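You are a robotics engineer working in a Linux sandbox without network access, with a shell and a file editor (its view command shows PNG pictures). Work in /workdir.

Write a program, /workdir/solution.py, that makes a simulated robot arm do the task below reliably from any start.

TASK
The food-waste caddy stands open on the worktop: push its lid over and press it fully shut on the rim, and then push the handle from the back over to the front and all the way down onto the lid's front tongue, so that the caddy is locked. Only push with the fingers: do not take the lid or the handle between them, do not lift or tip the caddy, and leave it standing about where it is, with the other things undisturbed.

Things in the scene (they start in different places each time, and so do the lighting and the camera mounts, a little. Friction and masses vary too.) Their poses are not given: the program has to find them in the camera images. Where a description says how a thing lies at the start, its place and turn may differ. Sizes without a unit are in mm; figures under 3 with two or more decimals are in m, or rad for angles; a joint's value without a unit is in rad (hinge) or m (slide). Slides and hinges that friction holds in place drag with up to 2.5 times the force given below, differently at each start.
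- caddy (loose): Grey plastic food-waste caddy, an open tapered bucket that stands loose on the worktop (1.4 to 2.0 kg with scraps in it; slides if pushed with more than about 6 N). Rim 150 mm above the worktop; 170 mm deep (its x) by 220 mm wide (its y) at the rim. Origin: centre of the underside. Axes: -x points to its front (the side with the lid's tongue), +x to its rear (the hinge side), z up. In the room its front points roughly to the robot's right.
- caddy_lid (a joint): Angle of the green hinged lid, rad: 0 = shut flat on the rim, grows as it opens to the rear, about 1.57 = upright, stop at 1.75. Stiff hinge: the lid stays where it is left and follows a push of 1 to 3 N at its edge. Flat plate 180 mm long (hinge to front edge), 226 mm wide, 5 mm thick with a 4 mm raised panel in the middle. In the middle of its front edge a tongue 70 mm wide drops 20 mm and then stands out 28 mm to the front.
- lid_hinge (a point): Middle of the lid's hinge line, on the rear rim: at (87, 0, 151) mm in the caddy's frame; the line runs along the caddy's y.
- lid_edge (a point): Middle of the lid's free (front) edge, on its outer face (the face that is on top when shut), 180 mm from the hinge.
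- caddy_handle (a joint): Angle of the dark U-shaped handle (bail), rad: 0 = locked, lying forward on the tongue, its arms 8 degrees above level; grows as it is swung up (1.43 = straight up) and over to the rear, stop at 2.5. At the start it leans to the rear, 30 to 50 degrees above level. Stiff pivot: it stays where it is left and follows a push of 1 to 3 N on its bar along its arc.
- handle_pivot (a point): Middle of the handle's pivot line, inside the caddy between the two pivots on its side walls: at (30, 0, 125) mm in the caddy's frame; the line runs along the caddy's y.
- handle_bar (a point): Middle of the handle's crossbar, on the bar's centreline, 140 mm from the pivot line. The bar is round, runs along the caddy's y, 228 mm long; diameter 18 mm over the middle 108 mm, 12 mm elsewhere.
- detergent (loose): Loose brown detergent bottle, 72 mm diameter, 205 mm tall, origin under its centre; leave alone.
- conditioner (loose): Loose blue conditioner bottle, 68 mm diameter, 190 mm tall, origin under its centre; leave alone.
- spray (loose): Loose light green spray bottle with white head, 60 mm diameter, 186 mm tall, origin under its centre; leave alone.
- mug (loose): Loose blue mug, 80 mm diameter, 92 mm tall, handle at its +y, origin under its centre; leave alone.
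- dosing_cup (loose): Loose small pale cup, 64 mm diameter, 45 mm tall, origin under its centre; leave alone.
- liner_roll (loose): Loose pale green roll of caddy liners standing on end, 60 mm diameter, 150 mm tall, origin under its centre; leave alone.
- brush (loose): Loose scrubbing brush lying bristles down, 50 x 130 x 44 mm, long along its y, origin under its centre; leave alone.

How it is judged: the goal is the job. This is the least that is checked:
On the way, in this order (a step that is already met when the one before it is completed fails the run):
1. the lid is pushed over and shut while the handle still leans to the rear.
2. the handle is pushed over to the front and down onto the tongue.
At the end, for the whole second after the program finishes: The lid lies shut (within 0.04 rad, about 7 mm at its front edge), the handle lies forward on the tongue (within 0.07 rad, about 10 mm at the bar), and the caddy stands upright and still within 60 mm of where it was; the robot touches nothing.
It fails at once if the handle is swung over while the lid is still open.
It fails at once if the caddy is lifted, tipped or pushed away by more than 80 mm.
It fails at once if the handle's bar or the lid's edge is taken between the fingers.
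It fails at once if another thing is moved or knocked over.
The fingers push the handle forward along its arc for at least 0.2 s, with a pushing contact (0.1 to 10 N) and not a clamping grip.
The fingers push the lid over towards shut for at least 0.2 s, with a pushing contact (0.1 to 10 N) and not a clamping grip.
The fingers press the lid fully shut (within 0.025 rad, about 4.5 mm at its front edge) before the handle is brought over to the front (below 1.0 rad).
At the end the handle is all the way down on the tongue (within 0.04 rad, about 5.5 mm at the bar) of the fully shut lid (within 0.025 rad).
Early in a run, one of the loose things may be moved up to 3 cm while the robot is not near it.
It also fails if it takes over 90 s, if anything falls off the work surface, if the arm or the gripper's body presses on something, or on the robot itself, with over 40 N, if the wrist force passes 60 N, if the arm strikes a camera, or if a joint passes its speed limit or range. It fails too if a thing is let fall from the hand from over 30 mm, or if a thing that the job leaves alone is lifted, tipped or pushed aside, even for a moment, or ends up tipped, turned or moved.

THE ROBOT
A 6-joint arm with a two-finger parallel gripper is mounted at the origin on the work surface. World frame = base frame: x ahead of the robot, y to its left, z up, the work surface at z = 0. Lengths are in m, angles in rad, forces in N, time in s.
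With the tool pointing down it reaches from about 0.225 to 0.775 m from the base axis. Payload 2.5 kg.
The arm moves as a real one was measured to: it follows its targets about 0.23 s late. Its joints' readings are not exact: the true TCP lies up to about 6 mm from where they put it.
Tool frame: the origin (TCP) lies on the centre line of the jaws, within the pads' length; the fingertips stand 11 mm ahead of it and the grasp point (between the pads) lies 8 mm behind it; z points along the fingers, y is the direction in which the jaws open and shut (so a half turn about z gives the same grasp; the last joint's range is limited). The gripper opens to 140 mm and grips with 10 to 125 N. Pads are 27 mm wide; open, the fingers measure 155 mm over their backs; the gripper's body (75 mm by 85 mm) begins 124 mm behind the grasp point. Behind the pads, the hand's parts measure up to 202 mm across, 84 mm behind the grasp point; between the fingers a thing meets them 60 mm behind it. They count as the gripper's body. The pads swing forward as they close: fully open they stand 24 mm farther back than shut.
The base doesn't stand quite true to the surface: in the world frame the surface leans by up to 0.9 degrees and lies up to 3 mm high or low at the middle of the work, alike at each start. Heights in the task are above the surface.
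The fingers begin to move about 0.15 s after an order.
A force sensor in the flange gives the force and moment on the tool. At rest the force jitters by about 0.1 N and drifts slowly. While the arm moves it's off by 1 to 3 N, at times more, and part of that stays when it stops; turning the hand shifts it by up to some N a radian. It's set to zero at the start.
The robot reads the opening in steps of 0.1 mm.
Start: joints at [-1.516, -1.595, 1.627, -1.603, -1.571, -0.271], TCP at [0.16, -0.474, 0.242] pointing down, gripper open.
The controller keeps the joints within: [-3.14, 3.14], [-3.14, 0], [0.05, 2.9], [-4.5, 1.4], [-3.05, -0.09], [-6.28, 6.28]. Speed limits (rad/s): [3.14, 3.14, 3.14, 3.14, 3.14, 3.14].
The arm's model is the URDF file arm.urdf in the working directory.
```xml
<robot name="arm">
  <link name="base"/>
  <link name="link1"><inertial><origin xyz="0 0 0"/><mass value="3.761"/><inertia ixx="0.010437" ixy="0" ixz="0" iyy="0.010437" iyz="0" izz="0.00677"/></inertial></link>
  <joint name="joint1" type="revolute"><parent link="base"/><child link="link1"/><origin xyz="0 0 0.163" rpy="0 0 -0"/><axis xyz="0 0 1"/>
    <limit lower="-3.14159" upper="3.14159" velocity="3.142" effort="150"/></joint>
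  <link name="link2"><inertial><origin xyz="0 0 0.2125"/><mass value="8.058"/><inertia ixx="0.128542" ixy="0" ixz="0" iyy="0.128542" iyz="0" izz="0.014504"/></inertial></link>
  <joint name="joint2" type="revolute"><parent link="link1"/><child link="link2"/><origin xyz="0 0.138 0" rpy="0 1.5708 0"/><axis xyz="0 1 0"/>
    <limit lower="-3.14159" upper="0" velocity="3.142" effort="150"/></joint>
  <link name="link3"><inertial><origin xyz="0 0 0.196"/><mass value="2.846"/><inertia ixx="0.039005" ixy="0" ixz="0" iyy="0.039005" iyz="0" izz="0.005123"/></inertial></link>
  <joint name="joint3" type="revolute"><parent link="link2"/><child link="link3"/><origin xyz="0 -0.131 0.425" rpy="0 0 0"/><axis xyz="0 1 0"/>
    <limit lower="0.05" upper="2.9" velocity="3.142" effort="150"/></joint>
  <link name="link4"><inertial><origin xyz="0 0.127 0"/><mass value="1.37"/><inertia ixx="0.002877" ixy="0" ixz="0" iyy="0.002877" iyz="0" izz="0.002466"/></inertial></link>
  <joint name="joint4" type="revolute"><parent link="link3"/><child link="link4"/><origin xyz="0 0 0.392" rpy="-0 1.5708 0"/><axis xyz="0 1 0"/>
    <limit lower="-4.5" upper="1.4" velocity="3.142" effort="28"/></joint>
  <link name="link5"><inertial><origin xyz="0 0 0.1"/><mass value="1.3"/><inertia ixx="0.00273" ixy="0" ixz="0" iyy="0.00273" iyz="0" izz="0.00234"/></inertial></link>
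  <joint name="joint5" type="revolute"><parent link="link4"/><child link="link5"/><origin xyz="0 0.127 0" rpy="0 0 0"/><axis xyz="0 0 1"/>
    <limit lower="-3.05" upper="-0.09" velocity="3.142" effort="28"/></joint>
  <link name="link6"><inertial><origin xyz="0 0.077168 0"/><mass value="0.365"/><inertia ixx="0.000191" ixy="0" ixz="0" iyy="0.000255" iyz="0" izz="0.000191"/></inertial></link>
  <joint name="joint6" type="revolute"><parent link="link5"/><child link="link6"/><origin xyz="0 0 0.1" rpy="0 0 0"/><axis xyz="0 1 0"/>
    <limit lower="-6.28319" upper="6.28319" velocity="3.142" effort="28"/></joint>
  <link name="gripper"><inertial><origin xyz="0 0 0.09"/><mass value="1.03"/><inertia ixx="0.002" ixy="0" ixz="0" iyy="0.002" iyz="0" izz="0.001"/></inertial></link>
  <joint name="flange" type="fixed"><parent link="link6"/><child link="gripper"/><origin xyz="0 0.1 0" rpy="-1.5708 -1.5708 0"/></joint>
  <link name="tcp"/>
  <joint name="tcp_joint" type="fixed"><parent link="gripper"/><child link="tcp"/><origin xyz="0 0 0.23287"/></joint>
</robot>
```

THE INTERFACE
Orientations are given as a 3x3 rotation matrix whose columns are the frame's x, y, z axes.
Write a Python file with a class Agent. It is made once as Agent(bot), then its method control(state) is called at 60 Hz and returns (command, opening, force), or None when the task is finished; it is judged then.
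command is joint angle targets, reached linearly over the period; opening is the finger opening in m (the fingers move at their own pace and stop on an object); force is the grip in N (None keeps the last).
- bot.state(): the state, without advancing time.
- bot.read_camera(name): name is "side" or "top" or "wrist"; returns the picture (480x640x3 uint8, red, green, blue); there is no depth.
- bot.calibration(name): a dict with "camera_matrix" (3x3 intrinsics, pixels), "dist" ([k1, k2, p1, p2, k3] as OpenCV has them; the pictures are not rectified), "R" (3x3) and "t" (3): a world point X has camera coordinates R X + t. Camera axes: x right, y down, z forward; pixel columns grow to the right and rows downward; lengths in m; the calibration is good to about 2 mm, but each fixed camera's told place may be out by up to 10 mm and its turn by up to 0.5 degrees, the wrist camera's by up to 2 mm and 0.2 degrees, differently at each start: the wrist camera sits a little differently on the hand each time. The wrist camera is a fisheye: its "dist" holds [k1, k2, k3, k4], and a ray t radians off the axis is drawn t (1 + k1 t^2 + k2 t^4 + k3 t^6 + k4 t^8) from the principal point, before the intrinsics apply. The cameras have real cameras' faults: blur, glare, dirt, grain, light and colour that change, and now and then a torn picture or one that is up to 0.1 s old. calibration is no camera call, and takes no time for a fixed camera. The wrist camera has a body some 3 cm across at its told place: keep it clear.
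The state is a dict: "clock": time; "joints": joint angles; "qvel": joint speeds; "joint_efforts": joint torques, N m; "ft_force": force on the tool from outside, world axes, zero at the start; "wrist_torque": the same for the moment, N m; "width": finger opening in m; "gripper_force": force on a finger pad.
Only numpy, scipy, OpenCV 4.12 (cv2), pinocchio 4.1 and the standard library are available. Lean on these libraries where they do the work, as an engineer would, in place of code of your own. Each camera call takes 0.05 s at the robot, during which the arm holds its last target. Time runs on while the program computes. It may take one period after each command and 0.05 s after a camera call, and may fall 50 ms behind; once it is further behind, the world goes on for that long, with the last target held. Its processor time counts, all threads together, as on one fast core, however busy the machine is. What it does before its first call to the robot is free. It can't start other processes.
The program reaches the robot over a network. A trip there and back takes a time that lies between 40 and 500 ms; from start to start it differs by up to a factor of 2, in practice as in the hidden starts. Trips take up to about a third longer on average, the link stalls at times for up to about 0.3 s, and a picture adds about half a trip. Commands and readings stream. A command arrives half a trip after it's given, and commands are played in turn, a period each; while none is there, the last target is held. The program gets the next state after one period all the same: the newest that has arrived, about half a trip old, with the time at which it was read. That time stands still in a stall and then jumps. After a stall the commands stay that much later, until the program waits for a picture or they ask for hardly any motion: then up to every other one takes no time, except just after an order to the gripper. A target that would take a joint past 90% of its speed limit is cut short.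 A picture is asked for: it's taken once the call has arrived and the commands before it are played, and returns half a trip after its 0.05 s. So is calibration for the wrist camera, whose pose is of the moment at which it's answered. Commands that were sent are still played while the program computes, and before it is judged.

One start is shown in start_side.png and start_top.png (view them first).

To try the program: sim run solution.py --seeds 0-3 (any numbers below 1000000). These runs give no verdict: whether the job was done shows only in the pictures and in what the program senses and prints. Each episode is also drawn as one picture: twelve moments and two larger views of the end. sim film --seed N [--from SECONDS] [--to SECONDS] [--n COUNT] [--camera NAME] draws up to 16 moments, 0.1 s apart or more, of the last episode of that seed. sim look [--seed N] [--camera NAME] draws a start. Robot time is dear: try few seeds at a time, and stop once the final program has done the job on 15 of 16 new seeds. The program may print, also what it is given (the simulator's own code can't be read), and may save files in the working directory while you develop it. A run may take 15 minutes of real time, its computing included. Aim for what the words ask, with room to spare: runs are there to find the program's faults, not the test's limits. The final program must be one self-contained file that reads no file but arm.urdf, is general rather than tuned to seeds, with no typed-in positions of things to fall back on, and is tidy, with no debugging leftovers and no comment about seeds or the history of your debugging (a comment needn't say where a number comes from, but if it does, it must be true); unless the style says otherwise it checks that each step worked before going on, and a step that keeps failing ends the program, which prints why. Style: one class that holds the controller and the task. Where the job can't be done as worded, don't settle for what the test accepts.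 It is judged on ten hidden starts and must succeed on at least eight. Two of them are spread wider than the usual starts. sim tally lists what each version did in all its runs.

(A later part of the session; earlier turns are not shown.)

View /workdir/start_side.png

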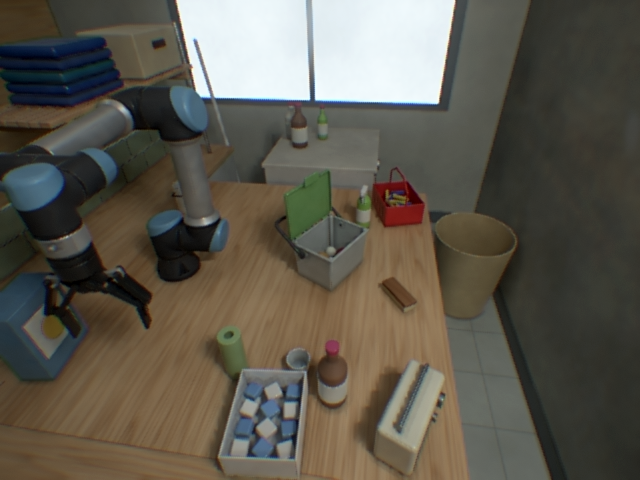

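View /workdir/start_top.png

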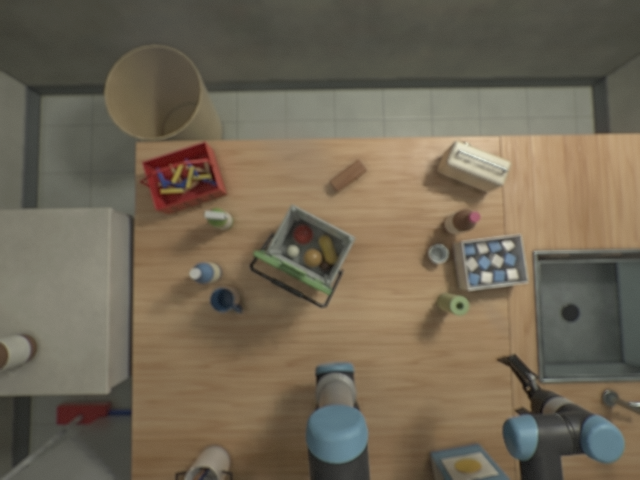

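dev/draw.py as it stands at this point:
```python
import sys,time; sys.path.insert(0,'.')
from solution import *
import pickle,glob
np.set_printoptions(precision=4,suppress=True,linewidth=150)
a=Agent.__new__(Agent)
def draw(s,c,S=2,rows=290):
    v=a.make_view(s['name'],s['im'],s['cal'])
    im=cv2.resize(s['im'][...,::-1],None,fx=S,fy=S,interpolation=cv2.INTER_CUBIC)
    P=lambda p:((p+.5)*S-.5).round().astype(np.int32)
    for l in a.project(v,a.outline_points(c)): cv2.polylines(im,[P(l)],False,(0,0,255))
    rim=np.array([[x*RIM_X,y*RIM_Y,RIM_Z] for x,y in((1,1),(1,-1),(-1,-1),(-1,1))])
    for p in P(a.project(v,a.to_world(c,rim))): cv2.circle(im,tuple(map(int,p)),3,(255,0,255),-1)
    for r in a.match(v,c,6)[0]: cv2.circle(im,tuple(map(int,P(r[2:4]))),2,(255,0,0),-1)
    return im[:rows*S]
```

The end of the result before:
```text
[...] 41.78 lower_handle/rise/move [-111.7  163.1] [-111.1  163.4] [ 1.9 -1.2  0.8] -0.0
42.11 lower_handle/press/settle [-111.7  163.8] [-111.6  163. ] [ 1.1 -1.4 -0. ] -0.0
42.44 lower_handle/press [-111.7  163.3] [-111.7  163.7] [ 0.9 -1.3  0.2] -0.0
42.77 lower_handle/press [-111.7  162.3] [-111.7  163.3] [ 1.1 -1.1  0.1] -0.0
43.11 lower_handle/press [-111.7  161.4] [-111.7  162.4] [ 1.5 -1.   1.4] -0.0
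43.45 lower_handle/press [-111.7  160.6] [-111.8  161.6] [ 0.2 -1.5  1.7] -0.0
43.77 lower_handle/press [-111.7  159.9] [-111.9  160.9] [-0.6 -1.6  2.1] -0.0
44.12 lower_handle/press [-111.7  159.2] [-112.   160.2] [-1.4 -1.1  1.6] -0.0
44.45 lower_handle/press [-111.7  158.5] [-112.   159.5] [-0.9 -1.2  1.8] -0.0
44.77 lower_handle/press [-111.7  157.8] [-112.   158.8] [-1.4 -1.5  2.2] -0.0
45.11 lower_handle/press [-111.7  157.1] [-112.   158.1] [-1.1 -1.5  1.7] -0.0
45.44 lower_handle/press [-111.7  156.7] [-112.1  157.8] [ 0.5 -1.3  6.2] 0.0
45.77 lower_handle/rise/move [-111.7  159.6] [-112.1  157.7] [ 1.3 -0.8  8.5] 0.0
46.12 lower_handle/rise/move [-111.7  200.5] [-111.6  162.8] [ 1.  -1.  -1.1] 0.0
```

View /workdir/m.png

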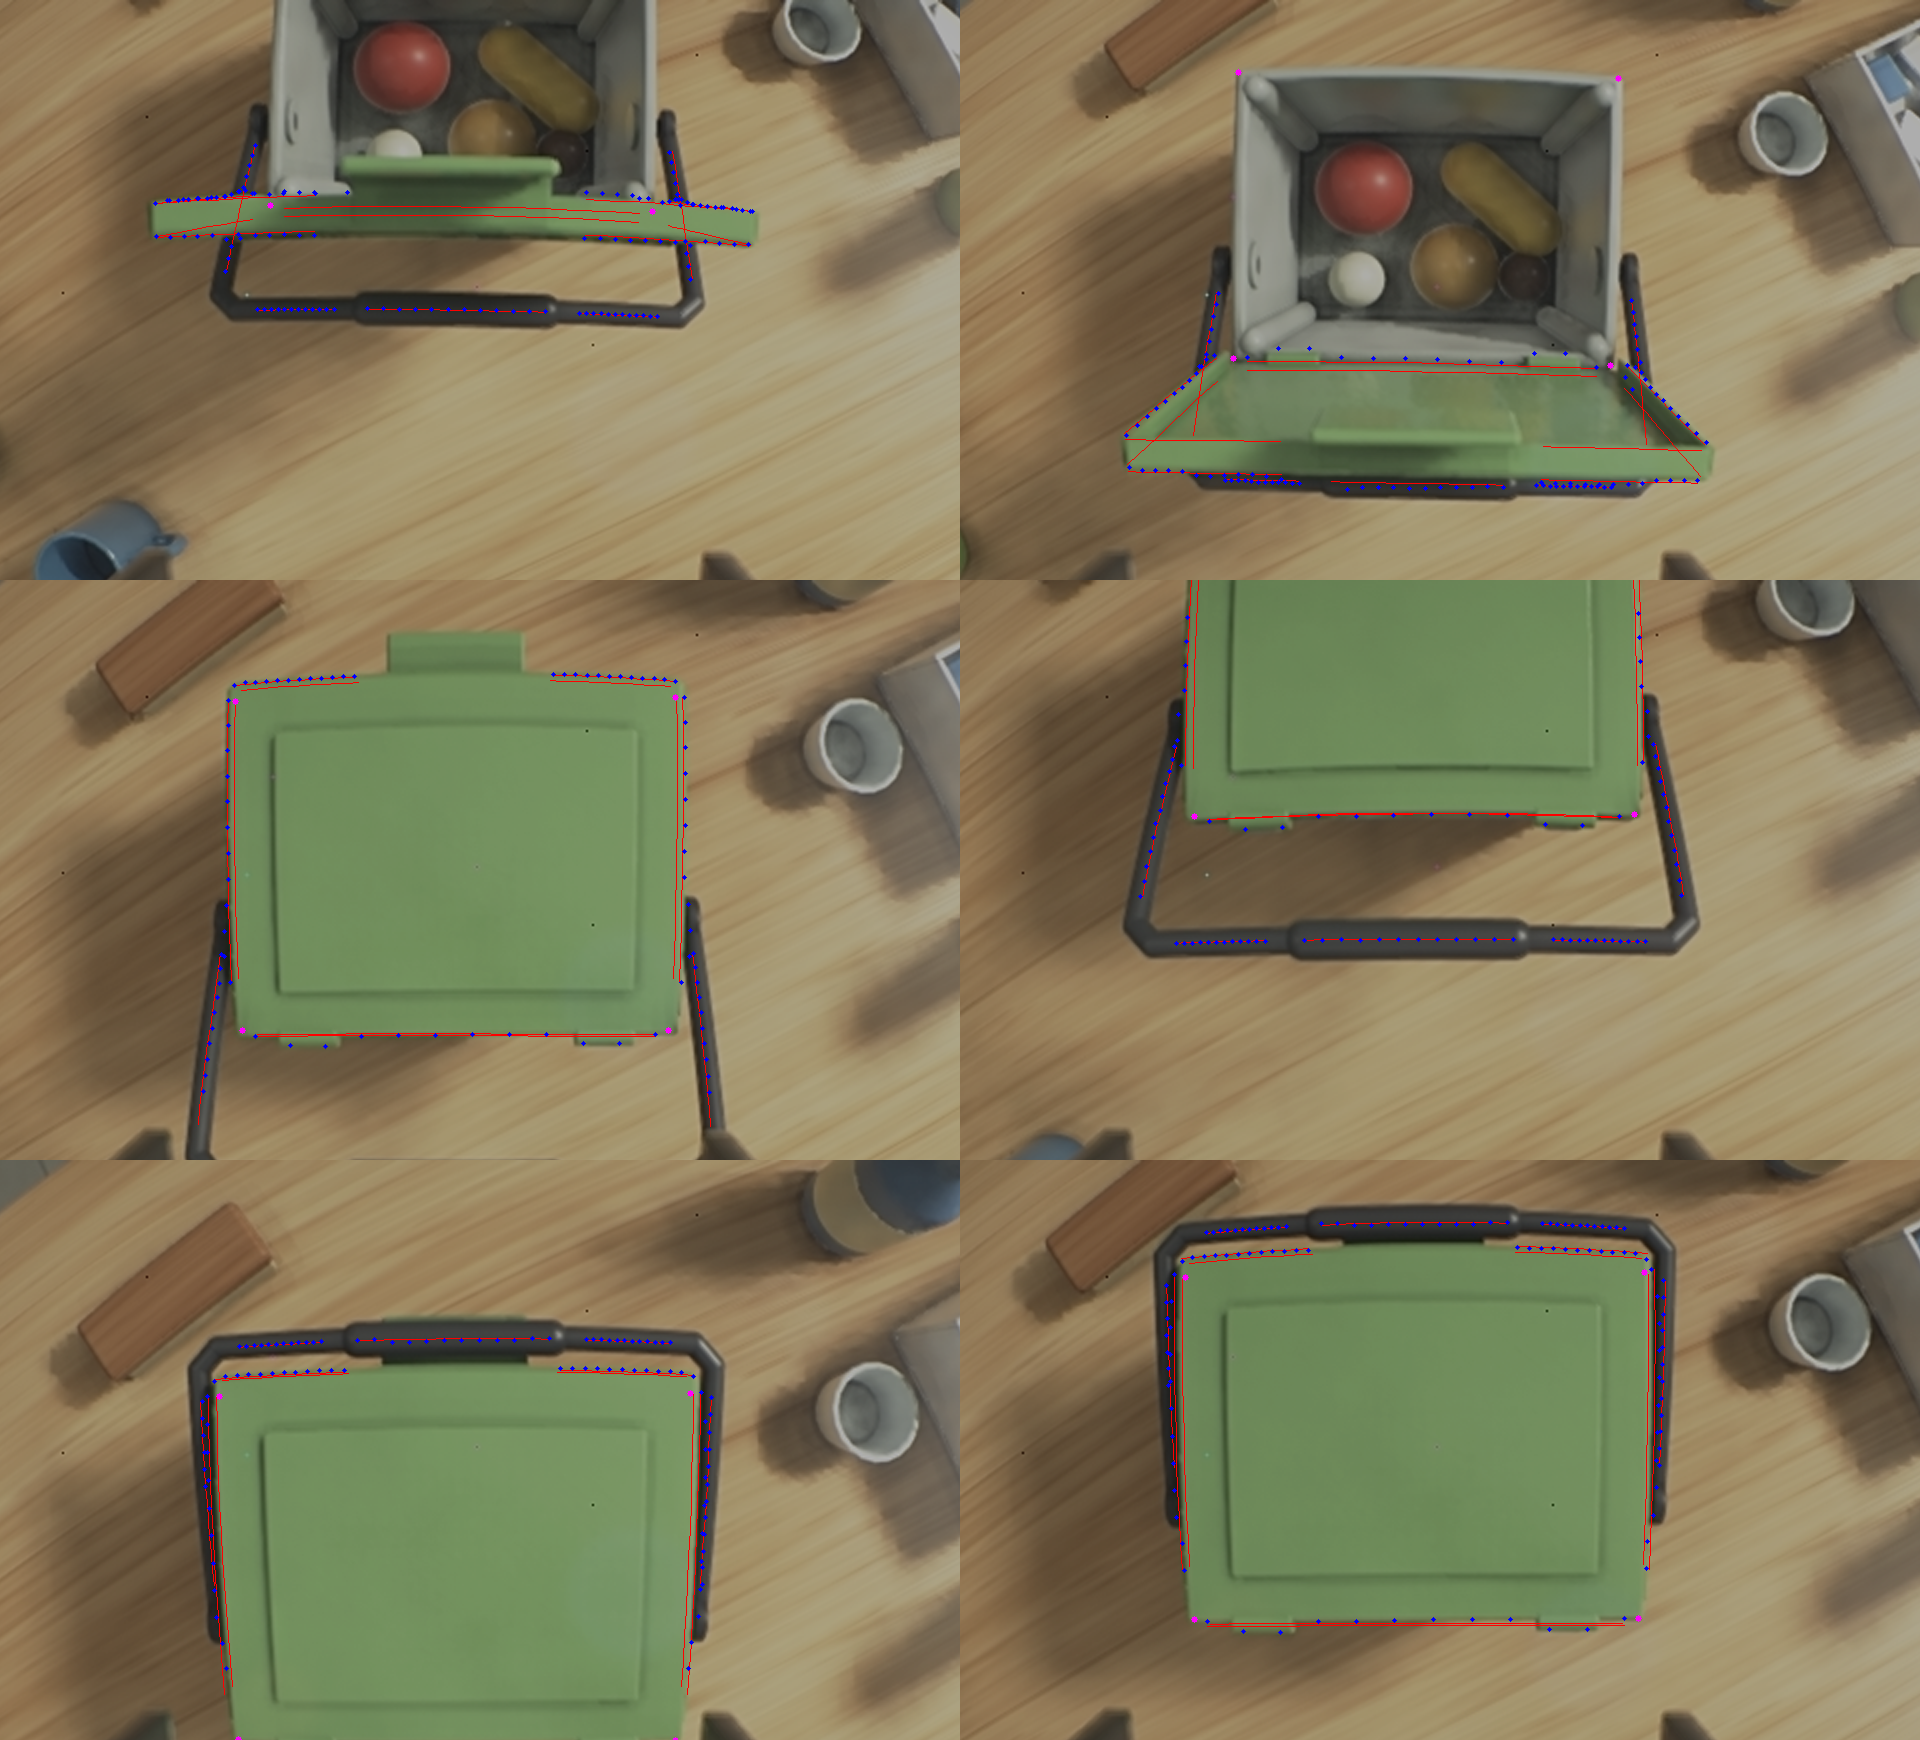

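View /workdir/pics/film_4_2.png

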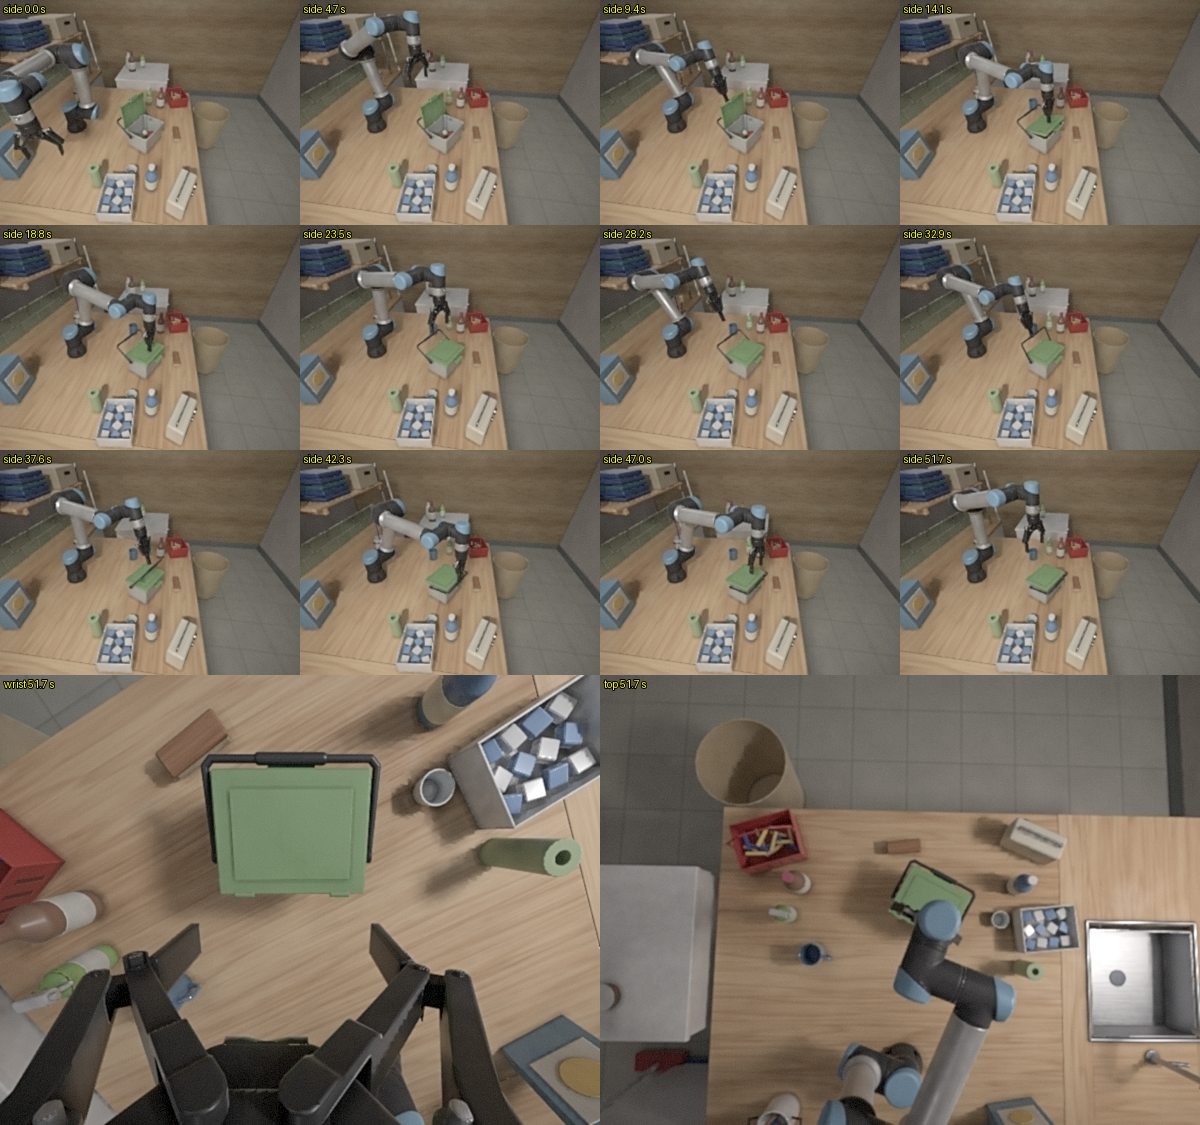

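```bash
cd /workdir; rm -f data/looks.txt; for s in $(seq 12 59); do sim look --seed $s --camera top | awk '{print $2}' >> data/looks.txt; done; cat > dev/spread.py <<'EOF'
from draw import *
o,l=pickle.load(open(glob.glob('data/p_*')[0],'rb'))
out=[]
for s,f in enumerate(open('data/looks.txt').read().split(),12):
    ti=cv2.imread(f); t=a.make_view('top',ti[...,::-1],o[0]['cal'])
    c,g=a.search_caddy(t,t); print(s,c[:2].round(2),np.degrees(c[5]%(2*np.pi)-np.pi).round(),round(g,2),end=' | ')
    P=np.array([[.15,.03,.17],[.19,.03,.17],[.19,-.03,.17],[.15,-.03,.17]])
    cv2.polylines(ti,[a.project(t,a.to_world(c,P)).round().astype(np.int32)],True,(0,0,255))
    im=ti[160:350,170:490].copy(); cv2.putText(im,str(s),(2,185),0,.6,(0,0,0),2); out.append(im)
cv2.imwrite('m.png',np.vstack([np.hstack(out[i:i+6]) for i in range(0,48,6)]))
EOF
python3 dev/spread.py
```

View /workdir/m.png

```text
12 [ 0.64 -0.12] 0.0 0.91 | 13 [0.59 0.12] -10.0 0.87 | 14 [0.61 0.14] 0.0 0.91 | 15 [0.56 0.14] -35.0 0.85 | 16 [ 0.58 -0.15] 0.0 0.92 | 17 [ 0.64 -0.09] 5.0 0.87 | 18 [0.67 0.08] -15.0 0.9 | 19 [0.63 0.09] -25.0 0.88 | 20 [ 0.56 -0.04] -10.0 0.94 | 21 [0.68 0.09] -15.0 0.89 | 22 [ 0.59 -0.02] 40.0 0.82 | 23 [0.67 0.08] -10.0 0.92 | 24 [ 0.57 -0.1 ] 10.0 0.77 | 25 [ 0.59 -0.04] 5.0 0.89 | 26 [ 0.6  -0.13] 15.0 0.86 | 27 [ 0.66 -0.01] 40.0 0.92 | 28 [0.5  0.18] -10.0 0.81 | 29 [ 0.56 -0.09] 0.0 0.75 | 30 [0.63 0.04] 20.0 0.96 | 31 [ 0.55 -0.1 ] -25.0 0.89 | 32 [ 0.64 -0.07] 0.0 0.87 | 33 [ 0.63 -0.07] 0.0 0.95 | 34 [0.62 0.02] 10.0 0.66 | 35 [ 0.55 -0.04] 0.0 0.78 | 36 [ 0.64 -0.01] -20.0 0.93 | 37 [ 0.58 -0.21] 10.0 0.85 | 38 [0.57 0.02] 5.0 0.9 | 39 [ 0.57 -0.09] -10.0 0.75 | 40 [ 0.57 -0.08] -55.0 0.97 | 41 [0.62 0.07] 5.0 0.87 | 42 [0.68 0.04] 5.0 0.95 | 43 [ 0.59 -0.2 ] 15.0 0.84 | 44 [ 0.61 -0.11] 45.0 0.89 | 45 [ 0.68 -0.05] 25.0 0.91 | 46 [0.59 0.02] 20.0 0.9 | 47 [ 0.7  -0.08] -30.0 0.93 | 48 [ 0.68 -0.13] -5.0 0.72 | 49 [ 0.66 -0.07] 5.0 0.93 | 50 [0.65 0.06] 45.0 0.91 |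 51 [0.63 0.07] -15.0 0.66 | 52 [0.67 0.02] -35.0 0.83 | 53 [0.6  0.13] 40.0 0.95 | 54 [ 0.54 -0.05] 15.0 0.76 | 55 [ 0.65 -0.02] -25.0 0.92 | 56 [ 0.56 -0.06] 25.0 0.76 | 57 [ 0.62 -0.11] -10.0 0.96 | 58 [0.52 0.14] -15.0 0.71 | 59 [0.63 0.05] -30.0 0.84 |
```

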